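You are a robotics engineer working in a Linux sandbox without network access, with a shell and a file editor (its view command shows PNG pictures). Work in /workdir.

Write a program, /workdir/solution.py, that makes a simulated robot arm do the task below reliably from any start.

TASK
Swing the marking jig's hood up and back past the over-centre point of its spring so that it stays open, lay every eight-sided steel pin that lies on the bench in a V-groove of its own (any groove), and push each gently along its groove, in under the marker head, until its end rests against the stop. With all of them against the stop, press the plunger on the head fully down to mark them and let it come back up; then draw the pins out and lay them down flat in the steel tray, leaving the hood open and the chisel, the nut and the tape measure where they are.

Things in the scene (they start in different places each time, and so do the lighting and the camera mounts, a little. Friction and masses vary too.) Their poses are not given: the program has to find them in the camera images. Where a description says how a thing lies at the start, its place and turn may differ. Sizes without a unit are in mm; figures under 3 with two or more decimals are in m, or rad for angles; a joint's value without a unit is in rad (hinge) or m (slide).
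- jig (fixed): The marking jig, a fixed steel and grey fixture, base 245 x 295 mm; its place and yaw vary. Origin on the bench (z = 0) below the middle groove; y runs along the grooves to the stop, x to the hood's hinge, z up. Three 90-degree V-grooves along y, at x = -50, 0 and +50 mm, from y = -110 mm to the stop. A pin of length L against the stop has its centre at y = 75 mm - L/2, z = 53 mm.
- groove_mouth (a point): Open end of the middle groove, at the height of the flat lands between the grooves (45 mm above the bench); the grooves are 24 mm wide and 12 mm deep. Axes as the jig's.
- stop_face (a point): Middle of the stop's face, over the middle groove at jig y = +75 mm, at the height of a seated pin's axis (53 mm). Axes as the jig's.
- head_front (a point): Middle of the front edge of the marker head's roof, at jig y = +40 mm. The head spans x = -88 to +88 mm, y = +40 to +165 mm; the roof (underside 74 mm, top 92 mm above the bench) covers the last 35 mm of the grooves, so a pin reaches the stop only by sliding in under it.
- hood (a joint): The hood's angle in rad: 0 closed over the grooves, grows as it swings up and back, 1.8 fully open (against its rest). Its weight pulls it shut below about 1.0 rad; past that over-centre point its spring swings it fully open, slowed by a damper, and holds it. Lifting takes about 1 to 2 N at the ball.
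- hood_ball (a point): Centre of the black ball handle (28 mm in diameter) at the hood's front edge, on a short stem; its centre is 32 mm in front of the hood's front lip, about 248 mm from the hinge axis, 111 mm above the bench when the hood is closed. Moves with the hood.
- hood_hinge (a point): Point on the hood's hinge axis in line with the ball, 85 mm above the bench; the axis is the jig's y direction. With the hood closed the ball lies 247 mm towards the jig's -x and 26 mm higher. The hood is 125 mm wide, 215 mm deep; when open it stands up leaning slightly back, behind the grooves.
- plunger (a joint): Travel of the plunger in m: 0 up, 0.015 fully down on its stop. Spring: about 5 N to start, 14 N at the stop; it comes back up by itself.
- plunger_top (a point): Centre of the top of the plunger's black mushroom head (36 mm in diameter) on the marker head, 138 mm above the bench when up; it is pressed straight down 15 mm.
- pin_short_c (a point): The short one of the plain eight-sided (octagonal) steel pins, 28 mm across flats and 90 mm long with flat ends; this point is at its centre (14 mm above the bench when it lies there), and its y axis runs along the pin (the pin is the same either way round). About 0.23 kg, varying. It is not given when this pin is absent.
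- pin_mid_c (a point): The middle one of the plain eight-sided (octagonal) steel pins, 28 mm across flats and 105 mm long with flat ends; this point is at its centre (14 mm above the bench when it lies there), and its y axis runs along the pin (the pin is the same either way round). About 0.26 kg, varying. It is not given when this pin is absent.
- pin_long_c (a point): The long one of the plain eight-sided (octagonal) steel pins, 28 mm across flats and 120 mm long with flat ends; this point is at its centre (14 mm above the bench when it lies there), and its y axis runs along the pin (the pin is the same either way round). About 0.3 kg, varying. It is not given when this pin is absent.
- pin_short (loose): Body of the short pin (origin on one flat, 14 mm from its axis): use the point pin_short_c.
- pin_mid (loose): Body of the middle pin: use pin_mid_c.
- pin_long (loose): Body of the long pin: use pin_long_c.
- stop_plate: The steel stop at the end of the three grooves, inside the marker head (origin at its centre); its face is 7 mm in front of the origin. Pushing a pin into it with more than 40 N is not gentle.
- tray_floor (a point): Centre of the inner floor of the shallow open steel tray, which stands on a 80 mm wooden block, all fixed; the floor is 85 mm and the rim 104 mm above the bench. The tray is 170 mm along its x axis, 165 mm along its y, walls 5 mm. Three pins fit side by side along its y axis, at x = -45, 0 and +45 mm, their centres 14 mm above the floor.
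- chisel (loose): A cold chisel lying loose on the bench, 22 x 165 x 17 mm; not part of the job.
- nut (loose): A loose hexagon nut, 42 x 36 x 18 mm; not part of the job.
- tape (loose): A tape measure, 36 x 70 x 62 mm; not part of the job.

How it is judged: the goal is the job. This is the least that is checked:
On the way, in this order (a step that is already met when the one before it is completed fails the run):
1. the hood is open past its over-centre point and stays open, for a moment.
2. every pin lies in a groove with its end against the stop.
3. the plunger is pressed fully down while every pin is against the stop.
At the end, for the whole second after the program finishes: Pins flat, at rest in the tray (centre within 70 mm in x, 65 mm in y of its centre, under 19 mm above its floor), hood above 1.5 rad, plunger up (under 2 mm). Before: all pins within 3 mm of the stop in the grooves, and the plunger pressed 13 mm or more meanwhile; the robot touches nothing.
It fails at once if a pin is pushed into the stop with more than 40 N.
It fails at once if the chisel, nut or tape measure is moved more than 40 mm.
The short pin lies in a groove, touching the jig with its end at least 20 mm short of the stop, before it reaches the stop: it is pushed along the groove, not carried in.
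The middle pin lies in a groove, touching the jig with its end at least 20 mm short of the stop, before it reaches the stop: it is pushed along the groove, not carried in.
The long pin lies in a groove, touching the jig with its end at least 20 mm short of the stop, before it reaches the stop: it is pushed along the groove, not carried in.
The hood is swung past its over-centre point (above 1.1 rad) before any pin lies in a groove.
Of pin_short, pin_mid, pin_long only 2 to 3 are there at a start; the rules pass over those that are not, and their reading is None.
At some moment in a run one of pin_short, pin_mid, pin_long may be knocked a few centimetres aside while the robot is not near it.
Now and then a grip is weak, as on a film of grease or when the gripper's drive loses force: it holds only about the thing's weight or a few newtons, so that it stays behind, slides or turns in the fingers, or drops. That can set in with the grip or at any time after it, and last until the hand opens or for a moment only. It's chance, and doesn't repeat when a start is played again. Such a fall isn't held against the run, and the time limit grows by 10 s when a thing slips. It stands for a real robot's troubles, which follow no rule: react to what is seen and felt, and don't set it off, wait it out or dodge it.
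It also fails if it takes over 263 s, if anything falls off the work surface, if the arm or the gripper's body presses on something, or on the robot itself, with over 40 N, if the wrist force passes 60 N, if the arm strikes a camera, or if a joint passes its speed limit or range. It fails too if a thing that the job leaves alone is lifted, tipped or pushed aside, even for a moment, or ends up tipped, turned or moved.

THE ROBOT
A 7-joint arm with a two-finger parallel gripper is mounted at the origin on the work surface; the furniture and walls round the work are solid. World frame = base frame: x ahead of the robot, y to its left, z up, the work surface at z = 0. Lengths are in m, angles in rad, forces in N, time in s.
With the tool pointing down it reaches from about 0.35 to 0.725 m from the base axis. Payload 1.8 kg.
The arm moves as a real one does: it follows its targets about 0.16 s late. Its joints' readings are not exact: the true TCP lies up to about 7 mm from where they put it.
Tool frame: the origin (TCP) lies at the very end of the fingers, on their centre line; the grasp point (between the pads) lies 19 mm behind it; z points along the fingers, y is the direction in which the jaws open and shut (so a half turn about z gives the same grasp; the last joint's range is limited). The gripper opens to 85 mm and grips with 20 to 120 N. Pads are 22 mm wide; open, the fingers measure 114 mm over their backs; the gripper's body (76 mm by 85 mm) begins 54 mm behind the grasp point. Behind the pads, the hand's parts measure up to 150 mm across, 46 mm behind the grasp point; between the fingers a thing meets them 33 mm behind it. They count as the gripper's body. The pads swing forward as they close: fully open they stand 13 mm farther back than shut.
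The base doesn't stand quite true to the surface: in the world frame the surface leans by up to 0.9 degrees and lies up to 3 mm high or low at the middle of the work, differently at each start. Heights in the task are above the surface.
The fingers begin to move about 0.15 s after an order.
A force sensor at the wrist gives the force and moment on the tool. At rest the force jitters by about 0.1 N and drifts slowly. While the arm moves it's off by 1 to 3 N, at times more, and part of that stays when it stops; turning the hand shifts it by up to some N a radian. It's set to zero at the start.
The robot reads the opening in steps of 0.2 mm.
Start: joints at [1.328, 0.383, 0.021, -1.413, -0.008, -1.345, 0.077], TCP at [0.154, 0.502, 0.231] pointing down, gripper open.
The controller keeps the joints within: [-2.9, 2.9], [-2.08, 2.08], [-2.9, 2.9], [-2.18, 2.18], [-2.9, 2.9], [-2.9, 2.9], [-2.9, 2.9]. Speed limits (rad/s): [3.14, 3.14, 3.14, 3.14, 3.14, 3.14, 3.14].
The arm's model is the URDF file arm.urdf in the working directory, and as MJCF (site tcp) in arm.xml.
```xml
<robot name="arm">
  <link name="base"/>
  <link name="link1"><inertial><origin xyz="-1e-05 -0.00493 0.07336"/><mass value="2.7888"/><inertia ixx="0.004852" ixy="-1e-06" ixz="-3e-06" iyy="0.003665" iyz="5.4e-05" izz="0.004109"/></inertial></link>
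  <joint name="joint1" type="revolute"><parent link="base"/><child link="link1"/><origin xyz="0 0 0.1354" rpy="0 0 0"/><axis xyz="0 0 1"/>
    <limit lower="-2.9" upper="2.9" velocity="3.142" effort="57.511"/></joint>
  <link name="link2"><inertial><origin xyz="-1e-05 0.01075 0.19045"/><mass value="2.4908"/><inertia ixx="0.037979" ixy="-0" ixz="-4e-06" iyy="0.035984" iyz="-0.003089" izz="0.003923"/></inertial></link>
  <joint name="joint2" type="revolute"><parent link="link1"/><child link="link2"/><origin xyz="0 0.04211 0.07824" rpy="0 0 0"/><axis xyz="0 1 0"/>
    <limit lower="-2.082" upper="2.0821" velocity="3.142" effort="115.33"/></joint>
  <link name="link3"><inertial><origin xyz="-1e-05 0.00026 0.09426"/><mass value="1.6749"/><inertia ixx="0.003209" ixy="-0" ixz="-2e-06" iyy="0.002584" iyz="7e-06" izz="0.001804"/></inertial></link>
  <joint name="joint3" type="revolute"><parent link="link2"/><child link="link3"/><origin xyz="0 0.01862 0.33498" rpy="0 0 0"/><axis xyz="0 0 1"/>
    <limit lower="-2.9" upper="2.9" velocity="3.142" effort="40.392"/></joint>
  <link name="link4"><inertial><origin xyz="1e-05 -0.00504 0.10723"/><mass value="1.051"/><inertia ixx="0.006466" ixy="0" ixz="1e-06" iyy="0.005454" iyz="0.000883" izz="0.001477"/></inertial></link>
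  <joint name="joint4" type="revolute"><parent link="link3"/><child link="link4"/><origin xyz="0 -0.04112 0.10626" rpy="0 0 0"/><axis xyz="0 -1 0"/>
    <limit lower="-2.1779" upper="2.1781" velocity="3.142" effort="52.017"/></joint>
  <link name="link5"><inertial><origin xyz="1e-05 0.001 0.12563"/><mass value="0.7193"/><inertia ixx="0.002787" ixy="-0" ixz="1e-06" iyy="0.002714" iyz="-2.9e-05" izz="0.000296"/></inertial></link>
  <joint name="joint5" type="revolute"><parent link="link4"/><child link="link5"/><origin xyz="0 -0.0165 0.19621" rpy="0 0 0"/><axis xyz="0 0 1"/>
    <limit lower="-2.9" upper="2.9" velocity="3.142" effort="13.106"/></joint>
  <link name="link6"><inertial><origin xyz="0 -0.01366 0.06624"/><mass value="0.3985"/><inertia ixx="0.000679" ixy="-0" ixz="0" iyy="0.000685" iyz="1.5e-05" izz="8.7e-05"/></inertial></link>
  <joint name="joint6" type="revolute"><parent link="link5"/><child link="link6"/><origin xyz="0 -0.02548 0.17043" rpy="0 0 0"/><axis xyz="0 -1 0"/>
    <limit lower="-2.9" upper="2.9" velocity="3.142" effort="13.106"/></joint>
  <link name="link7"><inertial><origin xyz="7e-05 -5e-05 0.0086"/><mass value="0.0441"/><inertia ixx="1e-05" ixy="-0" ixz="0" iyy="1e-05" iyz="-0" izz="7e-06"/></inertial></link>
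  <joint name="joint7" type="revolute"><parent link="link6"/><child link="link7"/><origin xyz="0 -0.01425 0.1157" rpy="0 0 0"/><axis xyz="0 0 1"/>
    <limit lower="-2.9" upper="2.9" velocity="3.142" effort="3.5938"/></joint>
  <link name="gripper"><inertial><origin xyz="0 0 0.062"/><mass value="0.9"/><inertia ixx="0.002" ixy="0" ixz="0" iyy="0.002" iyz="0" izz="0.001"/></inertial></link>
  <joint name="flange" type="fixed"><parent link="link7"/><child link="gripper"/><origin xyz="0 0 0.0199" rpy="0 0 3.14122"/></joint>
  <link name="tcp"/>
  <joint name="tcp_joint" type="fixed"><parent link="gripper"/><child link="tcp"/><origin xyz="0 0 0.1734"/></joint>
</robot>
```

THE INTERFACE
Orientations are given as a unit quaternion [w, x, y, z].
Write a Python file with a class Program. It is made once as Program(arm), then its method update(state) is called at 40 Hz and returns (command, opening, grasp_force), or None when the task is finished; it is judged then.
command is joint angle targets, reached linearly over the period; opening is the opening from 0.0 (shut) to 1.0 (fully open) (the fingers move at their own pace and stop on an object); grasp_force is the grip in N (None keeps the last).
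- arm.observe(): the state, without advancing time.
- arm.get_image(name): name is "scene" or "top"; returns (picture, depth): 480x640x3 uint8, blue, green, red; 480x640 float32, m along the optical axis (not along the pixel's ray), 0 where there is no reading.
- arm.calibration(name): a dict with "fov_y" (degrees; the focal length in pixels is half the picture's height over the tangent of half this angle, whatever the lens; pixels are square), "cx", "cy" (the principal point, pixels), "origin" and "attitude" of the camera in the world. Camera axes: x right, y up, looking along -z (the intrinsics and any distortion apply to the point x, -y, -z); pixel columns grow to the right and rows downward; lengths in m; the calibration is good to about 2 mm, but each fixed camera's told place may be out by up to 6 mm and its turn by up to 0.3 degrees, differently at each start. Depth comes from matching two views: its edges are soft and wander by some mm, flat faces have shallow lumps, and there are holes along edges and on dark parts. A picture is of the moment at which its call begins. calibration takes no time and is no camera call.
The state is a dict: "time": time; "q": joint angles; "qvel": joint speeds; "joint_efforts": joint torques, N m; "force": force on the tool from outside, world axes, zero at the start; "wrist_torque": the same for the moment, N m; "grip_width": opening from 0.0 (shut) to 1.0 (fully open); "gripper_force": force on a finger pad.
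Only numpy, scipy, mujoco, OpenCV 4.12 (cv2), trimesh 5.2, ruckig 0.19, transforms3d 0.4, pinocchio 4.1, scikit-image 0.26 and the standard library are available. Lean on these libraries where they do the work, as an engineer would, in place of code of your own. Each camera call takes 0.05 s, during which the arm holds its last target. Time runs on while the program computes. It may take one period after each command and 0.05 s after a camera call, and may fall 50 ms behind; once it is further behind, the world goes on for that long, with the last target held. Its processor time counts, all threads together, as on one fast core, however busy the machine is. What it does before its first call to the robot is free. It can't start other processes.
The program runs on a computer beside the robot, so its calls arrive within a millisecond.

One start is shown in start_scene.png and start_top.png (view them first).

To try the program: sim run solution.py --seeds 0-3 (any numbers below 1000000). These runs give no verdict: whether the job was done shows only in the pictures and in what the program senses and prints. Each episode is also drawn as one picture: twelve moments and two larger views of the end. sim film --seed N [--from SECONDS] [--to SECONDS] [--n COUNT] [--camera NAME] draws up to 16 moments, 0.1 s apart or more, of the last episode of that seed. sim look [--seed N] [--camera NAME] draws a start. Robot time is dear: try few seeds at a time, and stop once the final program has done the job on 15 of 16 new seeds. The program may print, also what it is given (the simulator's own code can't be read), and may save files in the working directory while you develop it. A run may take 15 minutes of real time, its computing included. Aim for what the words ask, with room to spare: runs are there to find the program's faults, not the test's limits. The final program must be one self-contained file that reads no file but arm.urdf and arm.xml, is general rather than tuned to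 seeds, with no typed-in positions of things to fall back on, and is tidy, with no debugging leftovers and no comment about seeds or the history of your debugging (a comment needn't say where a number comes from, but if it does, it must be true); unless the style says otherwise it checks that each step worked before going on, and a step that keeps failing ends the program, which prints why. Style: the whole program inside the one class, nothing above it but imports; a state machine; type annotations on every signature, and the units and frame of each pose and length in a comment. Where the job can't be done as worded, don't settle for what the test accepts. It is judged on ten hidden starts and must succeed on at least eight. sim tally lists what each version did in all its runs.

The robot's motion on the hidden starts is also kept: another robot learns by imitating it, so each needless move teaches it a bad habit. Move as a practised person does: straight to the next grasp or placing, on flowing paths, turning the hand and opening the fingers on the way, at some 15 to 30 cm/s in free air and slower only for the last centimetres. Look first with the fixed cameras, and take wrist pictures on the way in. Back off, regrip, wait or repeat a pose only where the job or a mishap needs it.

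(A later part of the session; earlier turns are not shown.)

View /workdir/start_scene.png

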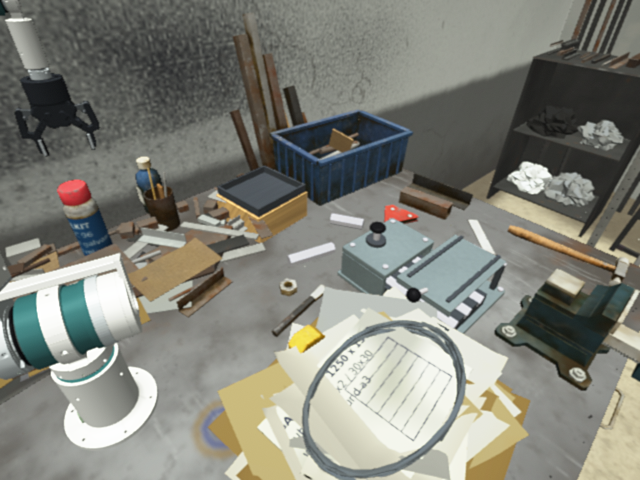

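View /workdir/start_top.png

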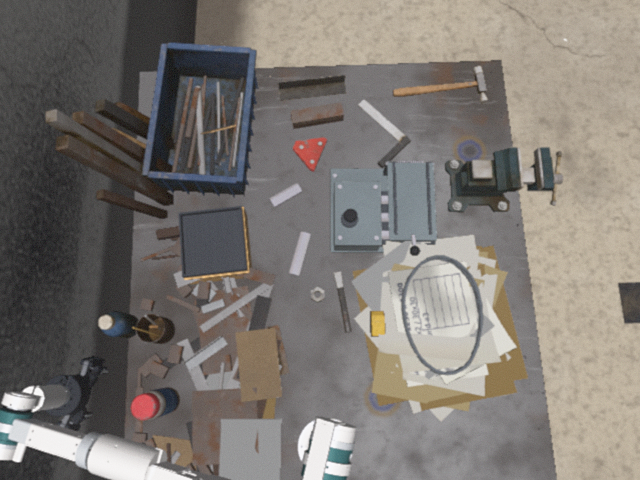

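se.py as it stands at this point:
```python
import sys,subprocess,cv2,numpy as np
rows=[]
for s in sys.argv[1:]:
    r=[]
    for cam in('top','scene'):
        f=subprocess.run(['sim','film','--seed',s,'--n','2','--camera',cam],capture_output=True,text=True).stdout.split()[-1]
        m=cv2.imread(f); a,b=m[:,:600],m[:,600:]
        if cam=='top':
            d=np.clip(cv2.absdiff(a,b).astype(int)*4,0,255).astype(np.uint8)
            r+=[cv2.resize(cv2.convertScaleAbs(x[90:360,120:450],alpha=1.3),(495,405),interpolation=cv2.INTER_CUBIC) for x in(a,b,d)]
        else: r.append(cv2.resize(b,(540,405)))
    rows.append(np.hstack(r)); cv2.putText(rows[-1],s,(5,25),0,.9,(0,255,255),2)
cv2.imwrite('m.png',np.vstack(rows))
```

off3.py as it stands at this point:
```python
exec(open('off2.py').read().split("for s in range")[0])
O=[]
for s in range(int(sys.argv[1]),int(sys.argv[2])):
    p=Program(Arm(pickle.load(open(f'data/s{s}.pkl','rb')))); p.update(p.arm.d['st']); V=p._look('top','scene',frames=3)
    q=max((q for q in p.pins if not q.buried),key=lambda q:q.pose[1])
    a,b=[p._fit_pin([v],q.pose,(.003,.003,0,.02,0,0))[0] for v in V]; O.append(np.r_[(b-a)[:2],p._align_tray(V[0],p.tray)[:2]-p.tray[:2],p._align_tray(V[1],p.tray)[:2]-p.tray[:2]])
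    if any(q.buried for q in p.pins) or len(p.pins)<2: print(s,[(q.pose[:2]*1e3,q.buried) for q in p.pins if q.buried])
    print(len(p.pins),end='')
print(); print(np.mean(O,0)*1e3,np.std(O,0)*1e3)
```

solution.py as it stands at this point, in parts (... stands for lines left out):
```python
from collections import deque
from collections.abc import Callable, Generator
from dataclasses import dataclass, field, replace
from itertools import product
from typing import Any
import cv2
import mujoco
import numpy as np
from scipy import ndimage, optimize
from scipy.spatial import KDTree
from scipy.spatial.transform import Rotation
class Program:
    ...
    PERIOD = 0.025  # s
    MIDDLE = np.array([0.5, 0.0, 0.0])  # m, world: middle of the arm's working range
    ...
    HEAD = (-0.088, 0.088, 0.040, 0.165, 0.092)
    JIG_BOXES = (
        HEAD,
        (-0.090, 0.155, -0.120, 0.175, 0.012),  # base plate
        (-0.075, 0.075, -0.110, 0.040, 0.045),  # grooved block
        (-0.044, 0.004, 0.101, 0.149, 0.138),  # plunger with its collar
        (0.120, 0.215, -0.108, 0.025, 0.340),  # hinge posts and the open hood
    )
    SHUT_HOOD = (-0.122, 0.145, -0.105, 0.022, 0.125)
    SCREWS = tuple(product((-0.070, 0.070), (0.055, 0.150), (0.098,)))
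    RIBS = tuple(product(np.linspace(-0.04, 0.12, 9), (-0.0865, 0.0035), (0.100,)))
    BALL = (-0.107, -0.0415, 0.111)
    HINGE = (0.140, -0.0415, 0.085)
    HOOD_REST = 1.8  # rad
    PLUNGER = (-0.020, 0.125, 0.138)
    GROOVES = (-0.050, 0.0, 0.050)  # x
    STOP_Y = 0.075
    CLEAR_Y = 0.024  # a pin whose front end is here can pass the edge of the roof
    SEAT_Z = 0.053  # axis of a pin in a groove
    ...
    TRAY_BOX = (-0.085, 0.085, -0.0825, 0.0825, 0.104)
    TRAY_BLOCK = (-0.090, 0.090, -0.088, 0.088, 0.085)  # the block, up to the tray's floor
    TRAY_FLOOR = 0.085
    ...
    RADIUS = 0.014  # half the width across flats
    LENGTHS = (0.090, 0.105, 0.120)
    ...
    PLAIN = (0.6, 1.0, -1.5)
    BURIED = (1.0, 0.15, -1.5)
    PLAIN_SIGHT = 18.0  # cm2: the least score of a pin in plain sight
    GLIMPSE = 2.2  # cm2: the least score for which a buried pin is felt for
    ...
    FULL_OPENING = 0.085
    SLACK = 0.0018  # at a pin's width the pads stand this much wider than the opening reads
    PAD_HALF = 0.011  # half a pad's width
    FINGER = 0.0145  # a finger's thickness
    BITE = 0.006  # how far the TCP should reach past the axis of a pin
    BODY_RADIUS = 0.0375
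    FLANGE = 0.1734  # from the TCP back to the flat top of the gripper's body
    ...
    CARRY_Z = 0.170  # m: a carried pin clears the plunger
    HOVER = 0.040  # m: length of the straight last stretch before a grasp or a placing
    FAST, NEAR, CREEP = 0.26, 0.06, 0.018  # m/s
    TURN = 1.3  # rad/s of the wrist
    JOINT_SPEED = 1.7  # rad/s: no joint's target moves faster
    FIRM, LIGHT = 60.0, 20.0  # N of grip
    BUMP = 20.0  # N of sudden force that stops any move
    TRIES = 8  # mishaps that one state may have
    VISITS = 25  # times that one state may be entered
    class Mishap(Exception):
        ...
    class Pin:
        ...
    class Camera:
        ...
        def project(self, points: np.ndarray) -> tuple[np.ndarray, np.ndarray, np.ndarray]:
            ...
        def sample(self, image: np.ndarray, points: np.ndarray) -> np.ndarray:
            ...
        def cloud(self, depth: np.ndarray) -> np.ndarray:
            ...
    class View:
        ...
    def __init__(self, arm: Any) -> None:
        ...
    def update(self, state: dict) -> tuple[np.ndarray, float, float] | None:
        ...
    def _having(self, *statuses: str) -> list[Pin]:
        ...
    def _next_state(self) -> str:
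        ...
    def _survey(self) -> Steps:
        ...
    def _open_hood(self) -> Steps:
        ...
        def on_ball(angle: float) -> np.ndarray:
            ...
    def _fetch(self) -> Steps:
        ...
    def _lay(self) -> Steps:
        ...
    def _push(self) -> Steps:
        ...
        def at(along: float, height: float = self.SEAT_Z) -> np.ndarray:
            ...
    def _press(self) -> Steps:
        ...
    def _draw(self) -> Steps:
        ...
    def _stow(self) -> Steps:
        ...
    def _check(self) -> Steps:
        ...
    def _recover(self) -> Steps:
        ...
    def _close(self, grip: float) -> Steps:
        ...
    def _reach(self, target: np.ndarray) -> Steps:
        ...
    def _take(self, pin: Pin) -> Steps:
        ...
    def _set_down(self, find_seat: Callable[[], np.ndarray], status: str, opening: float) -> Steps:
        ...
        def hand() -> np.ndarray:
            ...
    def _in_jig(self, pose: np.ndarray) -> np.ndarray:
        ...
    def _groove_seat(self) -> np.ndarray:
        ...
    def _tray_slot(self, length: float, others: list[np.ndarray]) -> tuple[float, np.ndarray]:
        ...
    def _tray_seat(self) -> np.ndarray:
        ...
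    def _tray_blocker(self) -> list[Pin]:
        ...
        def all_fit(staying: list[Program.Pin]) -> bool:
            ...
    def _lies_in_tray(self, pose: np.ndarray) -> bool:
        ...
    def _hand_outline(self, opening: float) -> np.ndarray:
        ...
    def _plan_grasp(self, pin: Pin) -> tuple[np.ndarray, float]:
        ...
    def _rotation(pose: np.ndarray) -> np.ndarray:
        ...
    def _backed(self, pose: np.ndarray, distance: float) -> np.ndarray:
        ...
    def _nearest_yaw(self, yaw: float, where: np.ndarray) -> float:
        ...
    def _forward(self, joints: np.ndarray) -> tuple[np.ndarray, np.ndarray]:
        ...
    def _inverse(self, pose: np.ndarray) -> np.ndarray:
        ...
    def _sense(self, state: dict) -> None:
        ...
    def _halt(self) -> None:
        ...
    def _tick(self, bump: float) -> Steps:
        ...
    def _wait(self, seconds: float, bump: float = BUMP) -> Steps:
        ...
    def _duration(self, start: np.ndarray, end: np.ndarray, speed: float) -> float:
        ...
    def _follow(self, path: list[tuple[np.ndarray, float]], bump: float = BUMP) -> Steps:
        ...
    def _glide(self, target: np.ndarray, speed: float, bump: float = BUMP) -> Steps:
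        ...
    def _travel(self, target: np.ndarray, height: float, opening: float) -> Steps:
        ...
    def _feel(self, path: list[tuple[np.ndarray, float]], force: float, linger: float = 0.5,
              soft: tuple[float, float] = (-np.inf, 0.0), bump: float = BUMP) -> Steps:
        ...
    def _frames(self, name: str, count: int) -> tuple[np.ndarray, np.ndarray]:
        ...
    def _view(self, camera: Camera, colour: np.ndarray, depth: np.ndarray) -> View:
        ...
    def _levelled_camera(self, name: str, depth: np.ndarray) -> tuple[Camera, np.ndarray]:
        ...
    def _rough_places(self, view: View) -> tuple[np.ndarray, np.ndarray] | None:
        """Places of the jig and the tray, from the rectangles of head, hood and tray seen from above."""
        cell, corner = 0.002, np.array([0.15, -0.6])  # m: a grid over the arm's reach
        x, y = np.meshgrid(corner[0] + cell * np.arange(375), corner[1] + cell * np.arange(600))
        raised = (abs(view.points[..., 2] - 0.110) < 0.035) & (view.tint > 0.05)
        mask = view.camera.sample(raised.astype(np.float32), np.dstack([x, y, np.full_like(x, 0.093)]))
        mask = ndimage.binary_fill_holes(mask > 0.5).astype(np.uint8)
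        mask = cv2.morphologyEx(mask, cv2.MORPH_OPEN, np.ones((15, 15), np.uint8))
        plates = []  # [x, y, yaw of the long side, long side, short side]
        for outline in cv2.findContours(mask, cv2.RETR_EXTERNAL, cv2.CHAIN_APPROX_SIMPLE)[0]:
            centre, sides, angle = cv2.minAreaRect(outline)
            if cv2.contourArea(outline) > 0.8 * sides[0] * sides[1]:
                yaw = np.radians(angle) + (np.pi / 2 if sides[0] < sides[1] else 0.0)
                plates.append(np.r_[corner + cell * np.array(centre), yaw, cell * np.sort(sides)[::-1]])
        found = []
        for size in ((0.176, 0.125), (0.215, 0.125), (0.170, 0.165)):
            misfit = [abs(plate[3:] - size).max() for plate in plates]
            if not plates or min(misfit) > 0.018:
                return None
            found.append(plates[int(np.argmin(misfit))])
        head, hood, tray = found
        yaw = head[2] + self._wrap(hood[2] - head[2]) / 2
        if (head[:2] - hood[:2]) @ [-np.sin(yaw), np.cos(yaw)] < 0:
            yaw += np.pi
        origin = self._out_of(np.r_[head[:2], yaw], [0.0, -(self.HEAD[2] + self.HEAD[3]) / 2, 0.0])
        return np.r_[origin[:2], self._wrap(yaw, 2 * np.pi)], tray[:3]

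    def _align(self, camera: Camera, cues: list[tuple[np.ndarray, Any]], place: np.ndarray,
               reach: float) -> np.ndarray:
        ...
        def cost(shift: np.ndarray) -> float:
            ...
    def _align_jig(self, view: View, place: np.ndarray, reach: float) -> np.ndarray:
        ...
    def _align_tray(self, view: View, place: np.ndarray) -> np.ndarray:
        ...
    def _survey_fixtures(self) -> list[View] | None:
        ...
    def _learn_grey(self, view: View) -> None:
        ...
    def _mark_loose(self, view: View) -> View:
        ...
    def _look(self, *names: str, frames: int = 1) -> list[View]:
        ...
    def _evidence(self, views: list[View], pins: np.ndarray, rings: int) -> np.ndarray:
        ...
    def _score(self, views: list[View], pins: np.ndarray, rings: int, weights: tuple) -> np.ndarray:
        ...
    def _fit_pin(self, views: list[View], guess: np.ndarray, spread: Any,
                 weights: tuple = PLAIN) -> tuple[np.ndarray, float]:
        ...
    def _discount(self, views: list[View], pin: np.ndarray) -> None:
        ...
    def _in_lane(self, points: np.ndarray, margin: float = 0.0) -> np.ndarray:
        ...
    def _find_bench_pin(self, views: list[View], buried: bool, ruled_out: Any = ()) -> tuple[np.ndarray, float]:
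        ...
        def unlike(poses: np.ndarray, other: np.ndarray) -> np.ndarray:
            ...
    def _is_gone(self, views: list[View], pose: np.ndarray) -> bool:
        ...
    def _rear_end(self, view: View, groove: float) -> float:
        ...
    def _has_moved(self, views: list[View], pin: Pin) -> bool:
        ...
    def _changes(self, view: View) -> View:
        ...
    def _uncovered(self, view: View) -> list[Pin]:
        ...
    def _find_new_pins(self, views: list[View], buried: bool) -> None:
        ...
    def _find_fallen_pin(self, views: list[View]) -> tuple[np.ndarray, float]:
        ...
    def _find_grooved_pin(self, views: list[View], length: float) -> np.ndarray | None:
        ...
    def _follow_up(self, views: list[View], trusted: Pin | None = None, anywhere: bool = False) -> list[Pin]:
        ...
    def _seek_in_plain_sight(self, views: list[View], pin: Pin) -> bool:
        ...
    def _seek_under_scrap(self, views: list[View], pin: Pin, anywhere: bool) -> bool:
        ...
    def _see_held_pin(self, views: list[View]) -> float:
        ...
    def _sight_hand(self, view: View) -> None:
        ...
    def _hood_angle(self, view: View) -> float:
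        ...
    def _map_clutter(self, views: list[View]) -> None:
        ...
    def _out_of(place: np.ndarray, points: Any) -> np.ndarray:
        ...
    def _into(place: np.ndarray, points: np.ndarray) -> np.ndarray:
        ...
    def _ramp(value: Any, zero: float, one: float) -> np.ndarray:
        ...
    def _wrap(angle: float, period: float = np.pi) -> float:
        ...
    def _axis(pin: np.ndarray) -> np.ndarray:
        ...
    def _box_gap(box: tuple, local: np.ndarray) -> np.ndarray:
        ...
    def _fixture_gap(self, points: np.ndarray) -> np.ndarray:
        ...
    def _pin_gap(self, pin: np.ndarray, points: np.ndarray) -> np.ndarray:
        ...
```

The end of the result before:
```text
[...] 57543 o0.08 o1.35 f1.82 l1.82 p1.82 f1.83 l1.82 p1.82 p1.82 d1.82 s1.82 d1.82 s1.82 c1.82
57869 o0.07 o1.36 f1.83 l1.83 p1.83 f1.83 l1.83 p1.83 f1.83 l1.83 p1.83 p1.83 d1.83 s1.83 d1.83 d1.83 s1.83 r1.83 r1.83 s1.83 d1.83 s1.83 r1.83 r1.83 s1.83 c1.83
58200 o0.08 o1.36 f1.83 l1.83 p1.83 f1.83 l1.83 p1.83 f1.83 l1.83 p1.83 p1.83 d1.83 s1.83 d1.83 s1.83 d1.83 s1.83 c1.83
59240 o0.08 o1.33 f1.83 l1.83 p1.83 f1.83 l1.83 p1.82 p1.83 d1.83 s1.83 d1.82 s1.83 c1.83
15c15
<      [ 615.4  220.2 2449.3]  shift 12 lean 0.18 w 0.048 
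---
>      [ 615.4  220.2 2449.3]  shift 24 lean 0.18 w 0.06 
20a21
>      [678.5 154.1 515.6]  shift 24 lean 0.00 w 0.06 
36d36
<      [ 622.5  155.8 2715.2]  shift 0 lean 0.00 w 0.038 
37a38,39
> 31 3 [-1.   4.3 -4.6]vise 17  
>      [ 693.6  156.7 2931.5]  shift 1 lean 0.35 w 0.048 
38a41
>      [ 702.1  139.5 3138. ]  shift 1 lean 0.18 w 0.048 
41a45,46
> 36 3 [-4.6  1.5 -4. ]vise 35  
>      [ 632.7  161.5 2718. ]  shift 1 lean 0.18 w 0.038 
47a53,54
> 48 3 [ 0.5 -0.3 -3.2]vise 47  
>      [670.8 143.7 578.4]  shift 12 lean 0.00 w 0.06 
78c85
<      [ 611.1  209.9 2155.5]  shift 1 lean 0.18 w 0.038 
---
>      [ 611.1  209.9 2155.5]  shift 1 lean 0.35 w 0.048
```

```bash
cd /workdir && cat > t7.py <<'EOF'
import sys,pickle,numpy as np
from solution import Program
class Arm:
    def __init__(s,d): s.d=d; s.k=0
    def get_image(s,c): s.k+=1; return s.d[c][s.k%4]
    def calibration(s,c): return s.d[c+'_cal']
    def observe(s): return s.d['st']
from dataclasses import replace
for s in range(int(sys.argv[1]),80,4):
    p=Program(Arm(pickle.load(open(f'data/s{s}.pkl','rb')))); T,S=p._survey_fixtures()
    ok=[th for th in np.arange(-.04,.22,.02) if p._rough_places(replace(T,tint=T.tint-th+.05)) is not None]
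    V=[T,S]; p._find_new_pins(V,False); o=[]
    for v in V:
        m=(np.min([p._pin_gap(q.pose,v.points) for q in p.pins],0)<.003)&(v.points[...,2]>.012)&(v.depth>0)
        o.append(((v.tint[m]>-.13)&(v.shade[m]>-.5)).mean())
    print(s,'%.2f %.2f'%(min(ok),max(ok)),'%.2f %.2f'%tuple(o))
EOF
for i in 0 1 2 3; do OMP_NUM_THREADS=1 python t7.py $i > g$i.log & done; wait; cat g?.log | python -c "
import sys,numpy as np;a=np.loadtxt(sys.stdin);print(np.percentile(a[:,1:],[0,3,10,50,90,97,100],axis=0))"
```

```text
[[-0.04    0.08    0.96    0.98  ]
 [-0.04    0.08    1.      0.9937]
 [-0.04    0.1     1.      1.    ]
 [-0.04    0.12    1.      1.    ]
 [-0.04    0.14    1.      1.    ]
 [-0.04    0.1526  1.      1.    ]
 [-0.04    0.18    1.      1.    ]]
```

```bash
cd /workdir && sed -i 's/< 0.035) & (view.tint > 0.05)/< 0.035) \& (view.tint > 0.02)/' solution.py && grep -n "view.tint > 0.02" solution.py; export OMP_NUM_THREADS=1; for a in 0 20 40 60; do python off3.py $a $((a+20)) > od$a.log & done; wait; diff <(cat oc0.log oc20.log oc40.log oc60.log) <(cat od0.log od20.log od40.log od60.log); unset OMP_NUM_THREADS; md5sum solution.py; sim run solution.py --seeds 505,600,601,602 && python se.py 505 600 601 602
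```

View /workdir/m.png

```text
836:        raised = (abs(view.points[..., 2] - 0.110) < 0.035) & (view.tint > 0.02)
1,3c1,3
< 222 [(array([386. , 215.6]), True)]
< 33326 [(array([368.3, 217.6]), True)]
< 37 [(array([357.5, 213.9]), True)]
---
> 222 [(array([381.5, 213.7]), True)]
> 33326 [(array([368. , 218.4]), True)]
> 37 [(array([357.7, 213.7]), True)]
5,6c5,6
< [-0.6  2.   0.   0.   2.1  3.4] [1.7 1.6 0.  0.  0.7 1.3]
< 33223323323332 [(array([382.3, 282.6]), True)]
---
> [-0.6  2.   0.  -0.   2.1  3.5] [1.4 1.4 0.  0.  0.7 1.3]
> 33223323323332 [(array([366.5, 280.3]), True)]
8c8
< [ 0.   2.  -0.   0.   2.5  4. ] [1.4 1.8 0.  0.  0.8 1.3]
---
> [-0.2  2.2  0.   0.   2.5  4. ] [1.3 1.8 0.  0.  0.8 1.3]
10c10
< [-0.2  1.9 -0.   0.   2.   3.3] [1.2 1.8 0.  0.  1.3 2. ]
---
> [-0.3  1.8 -0.   0.   2.   3.3] [1.4 1.8 0.  0.  1.3 2. ]
12c12
< 322372 [(array([373.6, 210.7]), True)]
---
> 322372 [(array([374.3, 210.3]), True)]
14c14
< [-0.6  2.   0.  -0.   2.6  4.1] [1.7 1.6 0.  0.  0.9 1.5]
---
> [-0.3  2.3  0.  -0.   2.6  4.1] [1.8 1.8 0.  0.  0.9 1.4]
cfb4dafee424b513d1771ee5381e2247  solution.py
seed 505: ran (74.73 s, 0.3 s of it while the program computed)
  peaks (forces smoothed over 0.04 s; joint_speed as a share of its limit): {'wrist_N': 27.7, 'joint_speed': 0.4}
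  printed:
    Done: 3 pins are marked and lie in the tray.
seed 600: ran (55.32 s, 0.32 s of it while the program computed)
  peaks (forces smoothed over 0.04 s; joint_speed as a share of its limit): {'wrist_N': 28.4, 'joint_speed': 0.75}
  printed:
    Done: 2 pins are marked and lie in the tray.
seed 601: ran (58.36 s, 0.38 s of it while the program computed)
  peaks (forces smoothed over 0.04 s; joint_speed as a share of its limit): {'wrist_N': 27.1, 'joint_speed': 0.54}
  printed:
    24.5 s, lay: the pin slipped out
    Done: 2 pins are marked and lie in the tray.
seed 602: ran (51.21 s, 0.26 s of it while the program computed)
  peaks (forces smoothed over 0.04 s; joint_speed as a share of its limit): {'wrist_N': 25.23, 'joint_speed': 0.43}
  printed:
    Done: 2 pins are marked and lie in the tray.
seed 505 drawn, picture: /workdir/pics/film_154_505.png
seed 600 drawn, picture: /workdir/pics/film_154_600.png
seed 601 drawn, picture: /workdir/pics/film_154_601.png
seed 602 drawn, picture: /workdir/pics/film_154_602.png
4 run
```

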